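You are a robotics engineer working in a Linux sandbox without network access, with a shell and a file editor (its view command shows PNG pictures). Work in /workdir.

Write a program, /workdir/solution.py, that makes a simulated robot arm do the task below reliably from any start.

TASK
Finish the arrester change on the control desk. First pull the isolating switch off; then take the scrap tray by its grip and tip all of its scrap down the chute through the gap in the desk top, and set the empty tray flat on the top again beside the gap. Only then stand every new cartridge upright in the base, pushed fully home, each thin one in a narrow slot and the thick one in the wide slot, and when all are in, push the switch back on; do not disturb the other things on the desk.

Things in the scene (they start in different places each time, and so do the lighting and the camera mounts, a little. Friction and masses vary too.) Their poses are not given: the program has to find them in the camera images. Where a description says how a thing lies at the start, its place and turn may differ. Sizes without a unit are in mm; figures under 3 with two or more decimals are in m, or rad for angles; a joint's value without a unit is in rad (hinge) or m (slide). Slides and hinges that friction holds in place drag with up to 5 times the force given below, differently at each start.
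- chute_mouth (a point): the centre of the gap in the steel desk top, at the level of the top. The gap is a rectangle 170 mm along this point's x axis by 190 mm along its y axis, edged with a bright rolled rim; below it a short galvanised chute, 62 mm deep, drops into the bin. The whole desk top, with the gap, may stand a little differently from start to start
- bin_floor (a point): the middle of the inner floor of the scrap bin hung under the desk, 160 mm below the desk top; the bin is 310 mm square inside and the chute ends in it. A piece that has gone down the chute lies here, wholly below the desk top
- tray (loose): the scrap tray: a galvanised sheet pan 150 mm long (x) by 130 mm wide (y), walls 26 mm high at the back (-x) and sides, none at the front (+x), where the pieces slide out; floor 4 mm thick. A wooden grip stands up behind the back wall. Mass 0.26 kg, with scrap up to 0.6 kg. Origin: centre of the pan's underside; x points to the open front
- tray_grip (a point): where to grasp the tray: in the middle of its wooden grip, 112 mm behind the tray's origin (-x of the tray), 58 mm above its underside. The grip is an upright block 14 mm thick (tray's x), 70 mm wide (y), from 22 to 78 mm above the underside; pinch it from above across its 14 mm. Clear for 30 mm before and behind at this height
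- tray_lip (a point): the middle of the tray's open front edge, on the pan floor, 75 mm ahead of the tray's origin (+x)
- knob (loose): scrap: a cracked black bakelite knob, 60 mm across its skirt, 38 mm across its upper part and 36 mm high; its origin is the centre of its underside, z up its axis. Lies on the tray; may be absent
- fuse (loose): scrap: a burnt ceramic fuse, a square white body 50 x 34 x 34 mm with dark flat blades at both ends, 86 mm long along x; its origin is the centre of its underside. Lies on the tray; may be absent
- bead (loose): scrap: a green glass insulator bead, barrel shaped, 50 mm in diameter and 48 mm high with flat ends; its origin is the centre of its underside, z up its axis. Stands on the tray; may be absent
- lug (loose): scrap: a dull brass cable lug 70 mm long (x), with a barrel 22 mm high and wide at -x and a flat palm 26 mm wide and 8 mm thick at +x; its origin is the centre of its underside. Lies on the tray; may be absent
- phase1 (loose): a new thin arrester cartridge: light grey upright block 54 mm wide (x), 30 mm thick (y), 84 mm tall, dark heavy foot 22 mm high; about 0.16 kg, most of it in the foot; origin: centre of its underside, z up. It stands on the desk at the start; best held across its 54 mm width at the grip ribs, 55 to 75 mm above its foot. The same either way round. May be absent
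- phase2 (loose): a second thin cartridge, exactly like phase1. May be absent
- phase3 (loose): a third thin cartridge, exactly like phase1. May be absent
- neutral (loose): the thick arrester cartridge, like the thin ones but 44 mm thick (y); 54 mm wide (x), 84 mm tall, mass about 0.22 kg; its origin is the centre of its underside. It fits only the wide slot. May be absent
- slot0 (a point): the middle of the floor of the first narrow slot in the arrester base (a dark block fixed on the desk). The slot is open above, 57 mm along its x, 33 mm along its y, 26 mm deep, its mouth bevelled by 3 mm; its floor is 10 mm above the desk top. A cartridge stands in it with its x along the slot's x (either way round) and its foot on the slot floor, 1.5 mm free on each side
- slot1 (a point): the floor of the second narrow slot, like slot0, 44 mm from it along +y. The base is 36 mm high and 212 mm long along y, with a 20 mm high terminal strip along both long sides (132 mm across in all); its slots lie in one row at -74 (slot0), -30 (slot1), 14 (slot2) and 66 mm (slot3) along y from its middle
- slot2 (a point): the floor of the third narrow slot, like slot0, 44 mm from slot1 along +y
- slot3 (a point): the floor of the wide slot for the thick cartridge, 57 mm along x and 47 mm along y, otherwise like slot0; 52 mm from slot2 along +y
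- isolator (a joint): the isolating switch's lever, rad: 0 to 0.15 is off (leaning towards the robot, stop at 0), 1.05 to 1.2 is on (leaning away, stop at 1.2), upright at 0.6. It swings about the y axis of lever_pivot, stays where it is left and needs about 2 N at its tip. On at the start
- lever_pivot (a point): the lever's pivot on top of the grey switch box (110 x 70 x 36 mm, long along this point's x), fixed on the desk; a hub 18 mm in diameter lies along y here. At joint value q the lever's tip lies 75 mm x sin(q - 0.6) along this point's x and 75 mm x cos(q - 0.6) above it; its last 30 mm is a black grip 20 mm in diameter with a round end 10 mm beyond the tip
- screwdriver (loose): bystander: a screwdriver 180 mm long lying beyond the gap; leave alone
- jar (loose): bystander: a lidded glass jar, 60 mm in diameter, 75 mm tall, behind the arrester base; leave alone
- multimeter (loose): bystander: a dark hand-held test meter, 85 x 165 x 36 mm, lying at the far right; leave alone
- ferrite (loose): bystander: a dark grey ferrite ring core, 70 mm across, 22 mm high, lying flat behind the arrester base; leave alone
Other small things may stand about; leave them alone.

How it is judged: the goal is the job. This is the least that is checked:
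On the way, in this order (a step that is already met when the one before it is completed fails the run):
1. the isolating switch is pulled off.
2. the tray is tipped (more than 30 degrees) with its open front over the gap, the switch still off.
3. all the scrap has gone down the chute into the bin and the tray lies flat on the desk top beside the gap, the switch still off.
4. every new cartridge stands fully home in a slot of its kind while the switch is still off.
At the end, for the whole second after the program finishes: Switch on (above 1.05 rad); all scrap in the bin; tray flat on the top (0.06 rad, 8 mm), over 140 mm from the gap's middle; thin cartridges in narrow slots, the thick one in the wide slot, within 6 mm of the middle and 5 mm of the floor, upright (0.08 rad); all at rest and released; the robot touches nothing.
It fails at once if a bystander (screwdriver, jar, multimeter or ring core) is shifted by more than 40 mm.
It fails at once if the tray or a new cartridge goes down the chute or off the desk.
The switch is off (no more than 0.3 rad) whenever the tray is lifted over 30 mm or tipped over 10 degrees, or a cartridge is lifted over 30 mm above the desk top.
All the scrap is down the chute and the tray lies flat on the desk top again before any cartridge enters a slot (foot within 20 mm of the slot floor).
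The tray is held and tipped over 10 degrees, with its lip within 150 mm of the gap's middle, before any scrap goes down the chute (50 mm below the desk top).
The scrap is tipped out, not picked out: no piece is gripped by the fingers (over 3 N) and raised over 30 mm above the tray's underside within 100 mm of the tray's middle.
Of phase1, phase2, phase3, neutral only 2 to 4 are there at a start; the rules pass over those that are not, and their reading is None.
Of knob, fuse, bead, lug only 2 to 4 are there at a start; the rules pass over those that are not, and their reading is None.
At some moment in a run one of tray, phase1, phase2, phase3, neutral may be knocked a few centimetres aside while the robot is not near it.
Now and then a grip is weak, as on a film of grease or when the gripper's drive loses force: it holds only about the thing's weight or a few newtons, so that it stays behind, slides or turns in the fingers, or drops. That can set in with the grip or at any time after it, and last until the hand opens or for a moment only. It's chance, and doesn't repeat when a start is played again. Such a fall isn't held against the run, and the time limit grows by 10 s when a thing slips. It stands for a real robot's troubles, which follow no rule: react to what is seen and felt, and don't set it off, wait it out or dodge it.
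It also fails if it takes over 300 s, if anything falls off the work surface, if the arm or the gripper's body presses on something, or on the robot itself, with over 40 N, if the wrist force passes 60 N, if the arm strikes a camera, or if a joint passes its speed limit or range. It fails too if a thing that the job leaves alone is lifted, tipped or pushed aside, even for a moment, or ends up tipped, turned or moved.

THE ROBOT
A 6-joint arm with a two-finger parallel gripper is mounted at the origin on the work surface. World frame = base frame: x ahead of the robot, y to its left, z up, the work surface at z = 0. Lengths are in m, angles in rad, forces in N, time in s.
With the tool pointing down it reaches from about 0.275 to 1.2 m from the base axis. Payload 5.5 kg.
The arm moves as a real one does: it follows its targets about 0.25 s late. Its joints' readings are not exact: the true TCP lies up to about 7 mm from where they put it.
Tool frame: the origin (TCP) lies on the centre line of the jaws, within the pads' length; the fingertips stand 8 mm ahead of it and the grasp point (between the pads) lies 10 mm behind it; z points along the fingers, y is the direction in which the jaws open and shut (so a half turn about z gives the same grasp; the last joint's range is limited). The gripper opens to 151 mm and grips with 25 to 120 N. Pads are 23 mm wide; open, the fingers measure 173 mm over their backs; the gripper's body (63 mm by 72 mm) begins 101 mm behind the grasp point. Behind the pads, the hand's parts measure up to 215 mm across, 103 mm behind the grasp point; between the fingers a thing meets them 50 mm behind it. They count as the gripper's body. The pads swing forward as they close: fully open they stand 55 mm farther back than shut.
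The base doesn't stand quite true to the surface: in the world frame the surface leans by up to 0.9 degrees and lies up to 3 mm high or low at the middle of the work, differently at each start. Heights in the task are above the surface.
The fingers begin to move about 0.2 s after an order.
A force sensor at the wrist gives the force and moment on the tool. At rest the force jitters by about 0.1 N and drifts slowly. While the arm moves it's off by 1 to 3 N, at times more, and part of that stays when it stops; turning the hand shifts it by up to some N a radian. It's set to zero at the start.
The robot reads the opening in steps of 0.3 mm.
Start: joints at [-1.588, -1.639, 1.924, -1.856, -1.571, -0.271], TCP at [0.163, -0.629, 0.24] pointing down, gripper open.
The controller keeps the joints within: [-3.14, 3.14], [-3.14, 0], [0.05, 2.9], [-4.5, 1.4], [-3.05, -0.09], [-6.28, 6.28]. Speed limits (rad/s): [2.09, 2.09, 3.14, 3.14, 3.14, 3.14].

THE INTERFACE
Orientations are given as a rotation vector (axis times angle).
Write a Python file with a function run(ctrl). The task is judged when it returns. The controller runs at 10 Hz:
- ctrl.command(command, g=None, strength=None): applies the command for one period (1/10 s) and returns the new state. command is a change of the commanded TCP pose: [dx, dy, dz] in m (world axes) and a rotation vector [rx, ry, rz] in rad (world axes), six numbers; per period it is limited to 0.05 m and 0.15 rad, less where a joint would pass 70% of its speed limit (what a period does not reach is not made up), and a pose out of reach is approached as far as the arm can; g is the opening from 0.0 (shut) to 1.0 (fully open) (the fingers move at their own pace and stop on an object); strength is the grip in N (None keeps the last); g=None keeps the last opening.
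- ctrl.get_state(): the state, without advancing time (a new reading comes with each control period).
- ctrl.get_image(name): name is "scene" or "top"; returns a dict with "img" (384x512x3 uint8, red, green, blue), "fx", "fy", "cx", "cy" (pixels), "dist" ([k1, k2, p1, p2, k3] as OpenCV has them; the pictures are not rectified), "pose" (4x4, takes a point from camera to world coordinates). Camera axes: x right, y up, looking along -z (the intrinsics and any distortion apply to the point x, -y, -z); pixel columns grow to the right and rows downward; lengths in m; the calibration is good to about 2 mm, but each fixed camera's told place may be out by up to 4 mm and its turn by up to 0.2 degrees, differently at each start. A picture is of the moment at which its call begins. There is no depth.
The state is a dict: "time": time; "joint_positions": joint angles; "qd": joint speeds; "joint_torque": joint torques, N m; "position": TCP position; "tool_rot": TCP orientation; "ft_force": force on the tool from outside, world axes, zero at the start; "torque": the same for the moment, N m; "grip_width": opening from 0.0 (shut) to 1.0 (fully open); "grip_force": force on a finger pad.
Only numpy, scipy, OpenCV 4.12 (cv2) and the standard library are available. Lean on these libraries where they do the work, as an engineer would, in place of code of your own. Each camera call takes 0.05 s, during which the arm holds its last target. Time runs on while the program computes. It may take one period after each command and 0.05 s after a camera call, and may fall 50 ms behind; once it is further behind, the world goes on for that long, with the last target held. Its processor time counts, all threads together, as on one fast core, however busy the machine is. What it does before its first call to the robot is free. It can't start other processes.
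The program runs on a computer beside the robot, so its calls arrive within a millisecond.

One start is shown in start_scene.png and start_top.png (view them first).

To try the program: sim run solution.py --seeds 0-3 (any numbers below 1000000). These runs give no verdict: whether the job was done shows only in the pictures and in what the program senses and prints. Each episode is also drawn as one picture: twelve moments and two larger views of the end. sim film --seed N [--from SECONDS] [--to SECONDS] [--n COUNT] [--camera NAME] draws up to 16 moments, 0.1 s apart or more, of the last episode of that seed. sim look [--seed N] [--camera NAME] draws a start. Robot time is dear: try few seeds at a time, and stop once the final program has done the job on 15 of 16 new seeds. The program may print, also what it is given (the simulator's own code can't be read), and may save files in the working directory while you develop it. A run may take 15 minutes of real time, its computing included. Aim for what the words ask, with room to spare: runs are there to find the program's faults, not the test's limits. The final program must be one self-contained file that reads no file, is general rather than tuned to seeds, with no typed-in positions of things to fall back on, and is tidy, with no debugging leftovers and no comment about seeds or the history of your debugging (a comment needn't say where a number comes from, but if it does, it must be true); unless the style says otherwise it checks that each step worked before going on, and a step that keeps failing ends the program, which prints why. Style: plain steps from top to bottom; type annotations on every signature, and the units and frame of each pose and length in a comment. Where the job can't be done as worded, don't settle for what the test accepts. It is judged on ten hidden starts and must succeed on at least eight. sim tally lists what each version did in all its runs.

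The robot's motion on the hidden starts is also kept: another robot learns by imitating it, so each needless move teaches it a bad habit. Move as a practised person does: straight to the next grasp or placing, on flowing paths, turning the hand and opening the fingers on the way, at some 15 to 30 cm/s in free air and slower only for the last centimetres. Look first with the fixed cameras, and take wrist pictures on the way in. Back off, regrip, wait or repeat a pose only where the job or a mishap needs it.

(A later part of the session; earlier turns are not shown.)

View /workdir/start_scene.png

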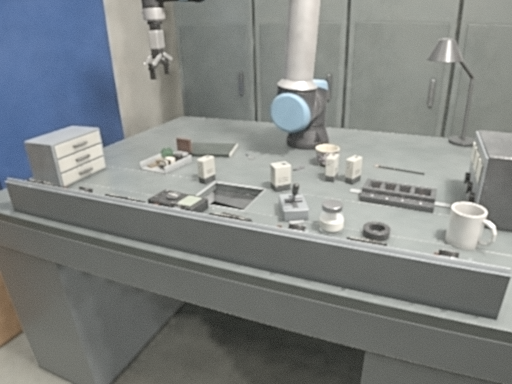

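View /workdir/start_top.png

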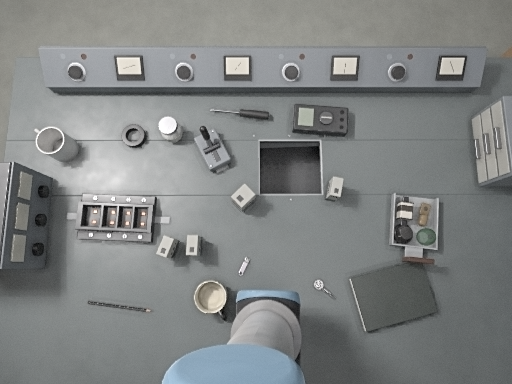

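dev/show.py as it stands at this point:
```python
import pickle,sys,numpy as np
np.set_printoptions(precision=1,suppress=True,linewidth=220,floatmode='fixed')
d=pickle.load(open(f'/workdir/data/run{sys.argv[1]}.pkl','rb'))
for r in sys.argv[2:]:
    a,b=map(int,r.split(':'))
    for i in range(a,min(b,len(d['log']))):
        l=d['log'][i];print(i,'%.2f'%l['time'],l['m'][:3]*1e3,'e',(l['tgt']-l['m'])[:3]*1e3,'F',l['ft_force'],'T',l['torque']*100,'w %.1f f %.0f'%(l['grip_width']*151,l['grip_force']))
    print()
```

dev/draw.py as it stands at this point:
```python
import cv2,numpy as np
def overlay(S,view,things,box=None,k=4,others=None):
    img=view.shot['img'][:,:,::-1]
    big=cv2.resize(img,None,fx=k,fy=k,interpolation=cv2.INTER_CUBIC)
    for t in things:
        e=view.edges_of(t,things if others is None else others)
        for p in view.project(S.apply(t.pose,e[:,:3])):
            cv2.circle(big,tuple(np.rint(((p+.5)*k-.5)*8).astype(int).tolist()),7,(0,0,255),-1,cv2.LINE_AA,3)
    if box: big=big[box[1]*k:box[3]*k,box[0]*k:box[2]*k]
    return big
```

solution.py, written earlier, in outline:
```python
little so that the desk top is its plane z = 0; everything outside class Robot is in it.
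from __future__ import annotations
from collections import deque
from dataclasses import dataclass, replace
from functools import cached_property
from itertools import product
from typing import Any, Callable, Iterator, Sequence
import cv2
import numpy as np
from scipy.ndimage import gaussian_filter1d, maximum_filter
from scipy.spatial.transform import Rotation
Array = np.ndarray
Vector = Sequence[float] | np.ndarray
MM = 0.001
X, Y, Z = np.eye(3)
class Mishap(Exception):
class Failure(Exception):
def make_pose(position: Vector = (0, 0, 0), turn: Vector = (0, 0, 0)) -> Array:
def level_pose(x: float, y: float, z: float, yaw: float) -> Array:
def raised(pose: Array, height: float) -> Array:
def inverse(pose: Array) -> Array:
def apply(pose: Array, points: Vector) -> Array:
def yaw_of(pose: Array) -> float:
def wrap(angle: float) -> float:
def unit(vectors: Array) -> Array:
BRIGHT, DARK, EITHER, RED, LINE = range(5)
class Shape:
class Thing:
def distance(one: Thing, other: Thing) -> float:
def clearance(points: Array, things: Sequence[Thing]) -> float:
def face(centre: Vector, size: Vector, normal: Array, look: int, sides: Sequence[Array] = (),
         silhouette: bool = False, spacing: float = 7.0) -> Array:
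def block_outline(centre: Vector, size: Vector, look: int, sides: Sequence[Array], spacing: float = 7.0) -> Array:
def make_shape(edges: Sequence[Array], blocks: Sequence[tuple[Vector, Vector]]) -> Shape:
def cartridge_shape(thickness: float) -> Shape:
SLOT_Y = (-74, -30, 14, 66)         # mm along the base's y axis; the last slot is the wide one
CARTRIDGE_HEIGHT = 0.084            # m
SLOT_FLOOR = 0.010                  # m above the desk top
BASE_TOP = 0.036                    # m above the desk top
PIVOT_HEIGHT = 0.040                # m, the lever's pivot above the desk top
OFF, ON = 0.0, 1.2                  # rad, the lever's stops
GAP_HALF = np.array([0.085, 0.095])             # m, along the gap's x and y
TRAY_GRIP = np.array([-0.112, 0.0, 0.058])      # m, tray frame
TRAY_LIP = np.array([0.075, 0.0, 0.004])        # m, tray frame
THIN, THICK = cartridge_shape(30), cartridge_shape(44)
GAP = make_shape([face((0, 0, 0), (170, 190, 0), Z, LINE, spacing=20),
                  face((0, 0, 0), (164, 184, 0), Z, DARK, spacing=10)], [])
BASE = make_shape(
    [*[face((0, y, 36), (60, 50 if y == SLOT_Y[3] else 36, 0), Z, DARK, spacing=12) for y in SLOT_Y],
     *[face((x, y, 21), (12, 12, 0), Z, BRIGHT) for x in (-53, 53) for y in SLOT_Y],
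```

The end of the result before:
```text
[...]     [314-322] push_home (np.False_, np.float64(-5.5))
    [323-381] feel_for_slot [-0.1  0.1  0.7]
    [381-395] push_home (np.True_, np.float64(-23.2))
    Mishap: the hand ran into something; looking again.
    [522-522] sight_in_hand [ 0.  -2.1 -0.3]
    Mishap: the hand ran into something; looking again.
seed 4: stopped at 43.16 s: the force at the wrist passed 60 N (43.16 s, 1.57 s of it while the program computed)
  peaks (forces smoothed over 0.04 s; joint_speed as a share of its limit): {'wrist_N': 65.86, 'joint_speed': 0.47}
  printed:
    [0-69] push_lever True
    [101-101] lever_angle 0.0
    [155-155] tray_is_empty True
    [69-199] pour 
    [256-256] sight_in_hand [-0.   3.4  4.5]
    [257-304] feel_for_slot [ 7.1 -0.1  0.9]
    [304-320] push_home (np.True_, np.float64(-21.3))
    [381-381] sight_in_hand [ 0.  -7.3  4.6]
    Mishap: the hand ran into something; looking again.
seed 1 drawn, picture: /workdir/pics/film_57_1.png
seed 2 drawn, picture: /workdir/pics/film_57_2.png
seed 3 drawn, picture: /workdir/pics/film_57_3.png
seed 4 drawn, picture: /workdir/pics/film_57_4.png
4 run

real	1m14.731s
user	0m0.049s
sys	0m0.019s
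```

```bash
cd /workdir; python3 dev/show.py 3 262:325 388:412 524:545; python3 dev/show.py 4 380:400; python3 -c "
import pickle,cv2,numpy as np,sys
sys.path[:0]=['dev','.']
import solution as S
from draw import overlay
o=[]
for s in (1,2,3,4):
  d=pickle.load(open(f'data/run{s}.pkl','rb'));im=[i for i in d['imgs'] if i[0]=='top'][1][2];v=S.View(im,d['cams'][0],np.zeros((0,4)));sw=S.Thing(S.SWITCH,d['poses'][2])
  u=v.project(sw.pose[:3,3]).astype(int);o.append(overlay(S,v,[S.lever_at(sw,0)],(u[0]-25,u[1]-35,u[0]+25,u[1]+25),8))
  print([round(S.match(v,S.lever_at(sw,a)),2) for a in np.arange(0,1.21,.1)])
cv2.imwrite('/tmp/a.png',np.hstack(o))"
```

View /tmp/a.png

```text
262 27.95 [471.8 375.5 135.2] e [ 0.2 -0.2 -3.6] F [ 0.3 -0.4 -2.3] T [ 3.9 -2.7  0.2] w 52.8 f 73
263 28.05 [471.8 375.5 133.3] e [ 0.4 -0.8 -3.7] F [-0.2  0.1 -1.9] T [ 5.8 -2.5 -0.7] w 52.8 f 73
264 28.15 [472.0 375.3 131.6] e [ 0.6 -1.6 -5.4] F [ 0.5  0.3 -2.6] T [ 3.9 -2.3 -0.7] w 52.8 f 73
265 28.25 [472.2 374.6 129.3] e [ 0.8 -2.4 -8.8] F [ 0.3 -0.4 -2.4] T [-5.1 -1.5 -0.5] w 52.8 f 73
266 28.35 [472.4 373.7 125.6] e [  1.0  -2.8 -11.0] F [-0.4  0.2 -0.4] T [-21.2   3.1  -1.1] w 52.8 f 73
267 28.45 [472.7 372.5 120.7] e [  1.1  -2.9 -11.9] F [ 0.7  0.9 -2.1] T [-40.9   5.6  -0.8] w 52.8 f 73
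268 28.55 [473.0 371.1 115.3] e [  1.1  -2.6 -10.9] F [ 0.3 -0.2 -2.5] T [-64.6  10.9  -1.1] w 52.8 f 73
269 28.65 [473.3 369.9 110.2] e [ 1.1 -2.1 -8.7] F [ 0.0 -1.1 -2.8] T [-86.3  15.9  -0.8] w 52.8 f 73
270 28.75 [473.6 368.9 106.0] e [ 0.9 -1.4 -5.9] F [ 0.8 -0.6 -2.4] T [-102.8   19.1   -1.2] w 52.8 f 73
271 28.85 [473.8 368.2 103.0] e [ 0.7 -0.7 -3.0] F [-0.3 -0.7 -2.4] T [-115.4   22.8   -1.1] w 52.8 f 73
272 28.95 [474.0 367.7 101.4] e [ 0.4 -0.2 -1.8] F [ 0.1 -1.1 -2.4] T [-119.6   23.2   -1.6] w 52.8 f 73
273 29.05 [474.1 367.5 100.4] e [ 0.3 -0.0 -1.6] F [ 0.1 -0.4 -2.0] T [-119.2   23.2   -1.5] w 52.8 f 73
274 29.15 [474.2 367.5  99.6] e [ 0.2  0.0 -2.2] F [-0.2  0.1 -2.0] T [-118.4   24.3   -1.2] w 52.8 f 73
275 29.25 [474.3 367.5  98.7] e [ 0.2  0.0 -2.9] F [-0.1  0.3 -1.6] T [-118.8   24.3   -1.6] w 52.8 f 73
276 29.35 [474.3 367.5  97.5] e [ 0.1  0.0 -3.4] F [-0.0 -0.5 -1.7] T [-118.7   24.1   -1.8] w 52.8 f 73
277 29.45 [474.3 367.5  96.0] e [ 0.2  0.0 -3.7] F [ 0.3  0.1 -1.3] T [-117.8   23.1   -1.4] w 52.8 f 73
278 29.55 [474.3 367.5  94.4] e [ 0.1  0.0 -3.8] F [-0.1 -0.2 -1.8] T [-119.4   23.6   -1.1] w 52.8 f 73
279 29.65 [474.3 367.5  92.8] e [ 0.1  0.0 -3.9] F [ 0.2  0.0 -2.3] T [-118.5   23.1   -1.8] w 52.8 f 73
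280 29.75 [474.3 367.4  91.1] e [ 0.1  0.1 -3.9] F [ 0.7 -0.0 -2.0] T [-118.5   23.5   -1.6] w 52.8 f 73
281 29.85 [474.3 367.4  89.4] e [ 0.1  0.1 -3.9] F [ 0.3 -0.1 -1.8] T [-118.5   23.9   -1.2] w 52.8 f 73
282 29.95 [474.3 367.5  87.7] e [ 0.1  0.0 -3.9] F [ 0.1 -0.4  0.3] T [-104.9   23.5    1.5] w 52.8 f 73
283 30.05 [475.0 367.9  86.8] e [-0.5 -0.4 -4.8] F [-6.2 -1.7 20.1] T [ 84.3 175.5  74.4] w 52.8 f 75
284 30.15 [475.9 368.3  86.5] e [-0.9 -0.5  0.7] F [-10.7  -2.8  32.1] T [212.6 274.6 122.6] w 52.8 f 76
285 30.25 [476.1 368.4  86.7] e [-1.1 -0.5  0.7] F [-0.8  1.4 13.3] T [142.7 -33.3  16.8] w 52.8 f 74
286 30.35 [475.8 368.1  87.0] e [-0.8 -0.2  0.7] F [ 0.2 -1.0  6.4] T [-34.2 -30.1  -7.3] w 52.8 f 74
287 30.45 [475.4 367.9  87.3] e [-0.4 -0.1  0.8] F [ 0.6 -0.7  2.0] T [-71.4  -3.1  -3.6] w 52.8 f 73
288 30.55 [475.1 367.9  87.5] e [-0.1 -0.0  0.5] F [ 0.2 -0.7 -0.3] T [-96.8  11.4  -2.8] w 52.8 f 73
289 30.65 [475.0 367.8  87.7] e [-0.3 -0.0  0.3] F [ 0.1 -0.4 -1.1] T [-108.1   18.6   -2.0] w 52.8 f 73
290 30.75 [474.8 367.8  87.8] e [-0.7 -0.1  0.2] F [ 0.2 -0.3 -1.6] T [-114.7   21.6   -1.8] w 52.8 f 73
291 30.85 [474.5 367.7  87.8] e [-1.3 -0.2  0.2] F [ 0.1 -0.2 -1.7] T [-117.7   23.1   -2.5] w 52.8 f 73
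292 30.95 [473.9 367.6  87.9] e [-2.0 -0.3  0.2] F [ 0.1 -0.1 -1.7] T [-118.5   23.9   -1.1] w 52.8 f 73
293 31.05 [473.1 367.5  87.9] e [-2.4 -0.4  0.1] F [ 0.3 -0.3 -1.6] T [-119.2   23.1   -1.8] w 52.8 f 73
294 31.15 [472.0 367.3  87.9] e [-2.6 -0.5  0.1] F [ 0.4 -0.3 -1.8] T [-119.2   23.8   -1.6] w 52.8 f 73
295 31.25 [470.9 367.1  87.9] e [-2.7 -0.5  0.2] F [-0.1  0.1 -1.9] T [-120.2   24.1   -1.4] w 52.8 f 73
296 31.35 [469.7 366.8  87.9] e [-2.8 -0.5  0.1] F [ 0.1 -0.2 -2.2] T [-119.0   25.2   -1.7] w 52.8 f 73
297 31.45 [468.6 366.6  88.0] e [-2.9 -0.5  0.1] F [ 4.0  0.5 -2.0] T [ -89.4 -127.5  -45.7] w 52.8 f 73
298 31.55 [468.3 366.5  88.5] e [ 0.6  0.2 -0.5] F [ 7.2  1.6 -2.1] T [ -59.6 -270.3  -88.1] w 52.8 f 73
299 31.65 [468.4 366.5  88.6] e [ 0.8  0.2 -0.6] F [ 3.9  0.6 -0.4] T [ -75.6 -142.4  -49.9] w 52.8 f 74
300 31.75 [468.7 366.6  88.3] e [ 1.0 -0.1 -0.3] F [ 2.1 -0.0 -1.5] T [-97.6 -49.5 -23.5] w 52.8 f 74
301 31.85 [468.9 366.5  88.0] e [ 1.2 -0.6 -0.0] F [ 0.3 -0.2 -2.2] T [-115.0   14.9   -4.2] w 52.8 f 74
302 31.95 [469.2 366.3  87.9] e [ 1.0 -1.3  0.1] F [ 0.3 -0.2 -2.0] T [-118.4   24.4   -2.2] w 52.8 f 74
303 32.05 [469.6 365.8  87.8] e [ 0.9 -2.0  0.1] F [ 0.2  0.1 -2.0] T [-117.3   24.2   -0.5] w 52.8 f 74
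304 32.15 [469.9 365.0  87.8] e [ 0.8 -2.5  0.1] F [-0.1 -0.0 -2.0] T [-118.6   24.9   -2.1] w 52.8 f 74
305 32.25 [470.2 363.9  87.8] e [ 0.8 -2.7  0.2] F [ 0.1 -0.1 -2.3] T [-118.5   24.9   -1.8] w 52.8 f 74
306 32.35 [470.5 362.8  87.9] e [ 0.7 -2.8  0.1] F [-0.3 -0.3 -2.2] T [-118.6   24.9   -2.0] w 52.8 f 74
307 32.45 [470.7 361.7  87.8] e [ 0.7 -2.9  0.1] F [-0.3 -0.1 -2.0] T [-104.3   26.9   -1.0] w 52.8 f 74
308 32.55 [470.9 360.8  88.0] e [ 0.8 -3.3  0.0] F [-1.9  6.4 -1.3] T [177.2  80.3  21.2] w 52.8 f 74
309 32.65 [470.9 360.3  88.1] e [-0.1  0.8 -0.2] F [-2.5 11.1 -0.1] T [385.1 119.6  38.4] w 52.8 f 74
310 32.75 [470.9 360.5  88.2] e [-0.1  0.9 -0.2] F [-2.9  8.4  1.5] T [276.7 126.8  37.7] w 52.8 f 74
311 32.85 [470.8 360.8  88.1] e [ 0.1  1.2 -0.3] F [-1.6  4.6  0.7] T [114.6  72.9  17.5] w 52.8 f 74
312 32.95 [470.8 361.3  87.9] e [ 0.5  1.8 -0.5] F [-0.6  1.6 -0.5] T [-0.8 41.0  5.3] w 52.8 f 74
313 33.05 [470.8 361.9  87.6] e [ 1.0  2.3 -0.8] F [-0.1  0.6 -1.3] T [-68.7  31.7   1.0] w 52.8 f 74
314 33.15 [471.1 362.6  87.3] e [-0.2 -0.6 -0.2] F [-0.1  0.7 -1.5] T [-92.5  19.9  -1.0] w 52.8 f 74
315 33.25 [471.3 362.8  87.2] e [-0.2 -0.4 -1.0] F [ 0.1  0.4 -1.7] T [-98.9  20.6  -1.7] w 52.8 f 74
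316 33.35 [471.0 362.6  86.7] e [ 0.2  0.1 -1.9] F [-0.2  0.4 -1.2] T [-61.8  29.7   0.9] w 52.8 f 74
317 33.45 [471.0 362.7  86.0] e [ 0.5  0.6 -3.1] F [-0.3  1.5 -0.7] T [-6.6 40.8  4.8] w 52.8 f 74
318 33.55 [471.2 363.1  84.8] e [ 0.6  0.8 -3.9] F [-0.5  2.9  0.4] T [66.0 50.7  7.8] w 52.8 f 74
319 33.65 [471.3 363.6  83.4] e [ 0.7  0.8 -4.3] F [-0.9  5.8  0.6] T [143.6  64.7  12.1] w 52.8 f 74
320 33.75 [471.6 364.3  81.8] e [ 0.7  0.7 -4.6] F [-0.9  6.9  1.2] T [223.6  75.9  15.0] w 52.8 f 74
321 33.85 [471.9 365.0  80.0] e [ 0.7  0.6 -4.7] F [-2.0  9.6  1.8] T [301.7  87.8  17.0] w 52.8 f 74
322 33.95 [472.1 365.6  78.5] e [-0.2 -0.6  2.5] F [-1.6  9.8  1.4] T [342.2  93.0  16.6] w 52.8 f 74
323 34.05 [472.0 365.7  78.8] e [ 0.6 -0.5  5.1] F [-0.9  7.2 -1.3] T [213.1  62.7   9.3] w 52.8 f 74
324 34.15 [472.0 365.5  80.6] e [2.1 0.4 8.1] F [-0.5  2.1 -2.2] T [ 7.7 42.4  5.0] w 52.8 f 74

388 40.55 [475.7 372.7  75.2] e [ 0.2  0.0 -4.4] F [-0.5 -0.6 -1.9] T [-43.1 -11.6  -0.5] w 52.5 f 75
389 40.65 [475.7 372.7  73.3] e [ 0.1  0.0 -4.5] F [-0.6 -0.1 -1.6] T [-42.8 -10.3  -0.7] w 52.5 f 75
390 40.75 [475.7 372.7  71.3] e [ 0.1  0.0 -4.5] F [-0.7  0.6 -1.5] T [-13.2  -3.9  -2.1] w 52.5 f 75
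391 40.85 [475.7 372.9  69.5] e [ 0.1 -0.1 -4.5] F [-0.7  2.6 -0.5] T [41.1  7.2 -5.3] w 52.5 f 75
392 40.95 [475.7 373.0  67.6] e [ 0.1 -0.2 -4.6] F [-0.2  3.4 -0.7] T [100.6  18.9  -6.7] w 52.5 f 75
393 41.05 [475.7 373.1  65.7] e [ 0.1 -0.3 -4.7] F [-1.4  4.5 -0.4] T [160.2  32.4  -8.7] w 52.5 f 75
394 41.15 [476.0 373.4  64.2] e [-0.2 -0.6 -5.0] F [-5.2  2.6 20.2] T [160.4 193.1  11.8] w 52.8 f 77
395 41.25 [477.0 373.8  63.8] e [-0.9 -0.4  0.3] F [-21.4  -5.2  52.6] T [-30.7 865.6  77.8] w 52.8 f 80
396 41.35 [476.9 373.8  64.0] e [ 0.0 -0.0 -0.2] F [-13.1  -3.3  32.5] T [-33.0 533.1  45.3] w 52.8 f 79
397 41.45 [476.4 373.4  63.2] e [0.6 0.4 0.7] F [ 0.0 -0.5 -0.5] T [-38.1  -5.8   0.5] w 67.0 f 0
398 41.55 [476.6 373.5  63.5] e [ 0.5 -0.1  3.4] F [ 0.0  0.1 -0.7] T [-35.8  -8.9  -0.6] w 76.8 f 0
399 41.65 [476.7 373.4  64.8] e [ 0.4 -0.8  8.4] F [-0.1  0.1 -1.0] T [-35.4  -7.7  -0.9] w 76.8 f 0
400 41.75 [476.9 373.2  67.9] e [ 0.5 -1.6 14.6] F [-0.1 -0.7 -1.0] T [-36.5  -8.2  -0.2] w 76.8 f 0
401 41.85 [477.0 372.5  73.4] e [ 0.5 -2.5 21.4] F [-0.2 -0.9 -1.2] T [-36.1  -7.9  -0.8] w 76.8 f 0
402 41.95 [477.3 371.5  81.8] e [ 0.5 -2.6 29.0] F [ 0.6  0.3 -0.6] T [-39.2  -7.4  -0.0] w 76.8 f 0
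403 42.05 [477.6 370.6  93.2] e [ 0.3 -2.4 37.1] F [-0.7 -0.8 -0.4] T [-40.0  -7.5  -0.1] w 76.8 f 0
404 42.15 [478.0 369.6 107.9] e [-0.0 -1.8 45.5] F [ 1.2  0.6 -1.3] T [-39.4  -8.7  -0.3] w 76.8 f 0
405 42.25 [478.3 368.8 126.0] e [-0.4 -1.1 54.1] F [-0.3  0.4 -1.2] T [-35.0  -7.1  -0.1] w 76.8 f 0
406 42.35 [478.8 368.2 147.3] e [ 2.0 -6.5 52.7] F [-1.6  0.4 -0.2] T [-17.3  -3.4  -0.6] w 76.8 f 0
407 42.45 [480.1 366.0 169.1] e [  6.5 -16.4  44.3] F [ 0.9  0.2 -1.4] T [-1.6  1.1 -0.2] w 76.8 f 0
408 42.55 [483.1 359.9 188.2] e [ 12.2 -28.4  31.8] F [-1.1 -0.3  1.2] T [11.5  5.0  0.8] w 76.8 f 0
409 42.65 [488.2 349.2 202.5] e [ 18.6 -41.7  17.5] F [-1.7  1.8  2.1] T [17.2  8.0 -0.1] w 76.8 f 0
410 42.75 [495.8 333.1 211.3] e [ 22.4 -49.8   8.7] F [-0.8  0.9  0.5] T [15.7  5.2  0.1] w 76.8 f 0
411 42.85 [505.3 313.2 215.8] e [ 24.4 -54.0   4.2] F [-0.4 -0.2 -1.1] T [8.1 2.5 0.5] w 76.8 f 0

524 54.58 [483.4 332.4 130.0] e [ -0.1   0.6 -11.8] F [-0.5 -0.8 -1.0] T [ 1.7 -1.5  0.0] w 52.8 f 73
525 54.68 [483.4 332.7 125.2] e [ -0.1   0.9 -15.5] F [-0.1 -0.2 -1.8] T [ 1.3 -2.3  0.7] w 52.8 f 73
526 54.78 [483.4 333.1 119.1] e [ -0.2   0.9 -15.7] F [ 0.4  1.1 -1.4] T [ 1.8 -2.2 -0.3] w 52.8 f 73
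527 54.88 [483.3 333.4 112.5] e [ -0.1   0.8 -13.4] F [-0.9 -0.1 -1.8] T [ 1.2 -2.3  1.0] w 52.8 f 73
528 54.98 [483.1 333.8 106.7] e [ 0.0  0.6 -9.7] F [-0.1 -0.2 -1.7] T [ 2.5 -2.9 -0.2] w 52.8 f 73
529 55.08 [483.0 334.0 102.2] e [ 0.1  0.4 -5.3] F [-0.6 -0.0 -2.5] T [ 2.4 -1.9  0.2] w 52.8 f 73
530 55.18 [483.0 334.1  99.5] e [ 0.2  0.2 -3.0] F [ 0.3 -0.2 -2.6] T [ 2.7 -2.7 -0.2] w 52.8 f 73
531 55.28 [483.0 334.3  98.0] e [ 0.1  0.1 -2.5] F [ 0.3 -0.4 -1.7] T [ 1.8 -3.0  0.1] w 52.8 f 73
532 55.38 [483.0 334.3  96.8] e [ 0.1  0.1 -2.8] F [-0.3 -0.2 -1.5] T [ 1.6 -2.3  0.7] w 52.8 f 73
533 55.48 [483.0 334.3  95.6] e [ 0.1  0.0 -3.5] F [-0.5 -0.2 -1.8] T [ 2.0 -2.3  0.8] w 52.8 f 73
534 55.58 [483.0 334.3  94.2] e [ 0.1  0.0 -4.0] F [-0.3 -0.2 -1.8] T [ 0.3 -2.5  0.9] w 52.8 f 73
535 55.68 [483.0 334.3  92.5] e [ 0.1  0.0 -4.3] F [-0.1 -0.3 -1.5] T [ 1.6 -2.6  0.6] w 52.8 f 73
536 55.78 [483.0 334.3  90.6] e [ 0.1  0.0 -4.4] F [-0.5 -0.5 -1.6] T [ 1.9 -2.5  0.6] w 52.8 f 73
537 55.88 [483.0 334.4  88.7] e [ 0.1  0.0 -4.5] F [-0.0  0.2 -1.7] T [ 2.2 -2.0  0.5] w 52.8 f 73
538 55.98 [483.0 334.3  86.8] e [ 0.1  0.0 -4.5] F [ 0.1 -0.2 -1.4] T [ 1.0 -2.9 -0.5] w 52.8 f 73
539 56.08 [483.0 334.3  84.8] e [ 0.2  0.0 -4.5] F [-0.0 -0.4 -1.9] T [ 1.6 -3.9  0.1] w 52.8 f 73
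540 56.18 [483.0 334.3  82.9] e [ 0.1  0.0 -4.5] F [-0.4 -0.1 -1.9] T [ 1.0 -2.1  0.1] w 52.8 f 73
541 56.28 [483.0 334.3  81.0] e [ 0.1  0.0 -4.5] F [-0.0 -0.2 -2.2] T [ 0.7 -2.2  0.4] w 52.8 f 73
542 56.38 [483.0 334.3  79.0] e [ 0.1  0.0 -4.6] F [-0.1 -0.8 -2.0] T [-0.0 -3.2  0.0] w 52.8 f 73
543 56.48 [483.0 334.3  77.1] e [ 0.1  0.0 -4.5] F [ 0.2 -0.7 -2.0] T [ 1.0 -3.5 -0.6] w 52.8 f 73
544 56.58 [483.0 334.3  75.1] e [ 0.1  0.0 -4.5] F [-0.1  0.0 -1.8] T [ 2.3 -3.2  0.1] w 52.8 f 73

380 40.17 [429.5 250.3 145.4] e [ -1.8   2.1 -12.4] F [ 0.5  0.6 -1.6] T [ 9.9 -4.6  1.3] w 52.5 f 73
381 40.32 [428.2 251.7 137.9] e [-0.5  1.1 -9.3] F [ 0.6 -0.1 -1.0] T [ 4.9 -6.5  0.1] w 52.5 f 73
382 40.42 [428.0 252.3 133.9] e [ -0.4   1.5 -10.0] F [ 0.6  0.5 -1.1] T [ 4.4 -6.6  0.9] w 52.5 f 73
383 40.52 [427.8 252.9 129.7] e [ -0.4   2.3 -12.8] F [ 0.8 -0.4 -1.2] T [ 2.8 -7.6  0.8] w 52.5 f 73
384 40.62 [427.6 253.8 124.4] e [ -0.6   3.2 -16.9] F [ 1.2  0.4 -1.4] T [ 3.1 -8.5  1.0] w 52.5 f 73
385 40.72 [427.5 255.0 117.8] e [ -0.6   3.3 -17.4] F [ 1.1 -0.2 -1.6] T [ 3.2 -7.9 -0.1] w 52.5 f 73
386 40.82 [427.2 256.4 110.5] e [ -0.5   2.9 -14.8] F [ 0.5 -0.4 -1.9] T [ 4.6 -6.9  0.9] w 52.5 f 73
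387 40.92 [426.9 257.6 104.1] e [ -0.3   2.1 -10.8] F [ 0.9  0.6 -1.9] T [ 7.1 -7.9  1.1] w 52.5 f 73
388 41.02 [426.7 258.5  99.2] e [-0.1  1.2 -5.9] F [ 0.5  0.8 -1.4] T [ 7.6 -8.4  0.1] w 52.5 f 73
389 41.12 [426.6 259.0  96.2] e [ 0.1  0.6 -3.3] F [ 0.2  0.6 -2.2] T [ 5.8 -6.0  0.3] w 52.5 f 73
390 41.22 [426.5 259.4  94.5] e [ 0.1  0.3 -2.6] F [ 0.5  0.0 -1.9] T [ 6.6 -7.2  0.9] w 52.5 f 73
391 41.32 [426.5 259.5  93.2] e [ 0.1  0.2 -2.8] F [ 1.1  0.5 -1.6] T [ 5.5 -7.3  0.6] w 52.5 f 73
392 41.42 [426.5 259.6  92.0] e [ 0.1  0.1 -3.6] F [ 0.7  0.3 -1.4] T [ 4.5 -8.0 -0.0] w 52.5 f 73
393 41.52 [426.5 259.6  90.5] e [ 0.1  0.1 -4.1] F [ 1.1  0.2 -1.4] T [ 4.9 -8.8  1.3] w 52.5 f 73
394 41.62 [426.5 259.6  88.8] e [ 0.1  0.0 -4.3] F [ 0.7  0.3 -1.5] T [ 4.5 -8.0  1.9] w 52.5 f 73
395 41.72 [426.5 259.6  87.0] e [ 0.1  0.0 -4.5] F [ 0.4  0.7 -1.6] T [ 3.7 -8.0  0.3] w 52.5 f 73
396 41.82 [426.5 259.6  85.1] e [ 0.1  0.0 -4.5] F [ 1.1  0.8 -1.6] T [ 5.3 -9.2  1.4] w 52.5 f 73
397 41.92 [426.5 259.6  83.2] e [ 0.1  0.0 -4.5] F [ 0.7  0.2 -0.8] T [ 4.9 -8.7  1.1] w 52.5 f 73
398 42.02 [426.5 259.6  81.2] e [ 0.1  0.0 -4.5] F [ 0.3  0.6 -0.9] T [ 5.2 -6.9  0.2] w 52.5 f 73
399 42.12 [426.5 259.6  79.3] e [ 0.1  0.0 -4.5] F [ 0.5  0.1 -1.0] T [ 5.4 -6.5  0.1] w 52.5 f 73

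[0.44, 0.22, 0.04, 0.53, 0.29, 0.29, 0.41, 0.51, 0.25, 0.4, 0.21, 0.19, 0.06]
[0.34, -0.17, 0.06, 0.24, 0.13, 0.26, 0.43, 0.66, 0.44, 0.44, 0.36, 0.26, 0.16]
[0.57, 0.17, 0.38, 0.23, 0.0, 0.16, 0.27, 0.42, 0.27, 0.18, 0.19, 0.11, 0.1]
[0.49, 0.27, 0.32, 0.37, 0.34, -0.07, -0.15, 0.05, -0.1, -0.01, 0.01, 0.04, 0.01]
```

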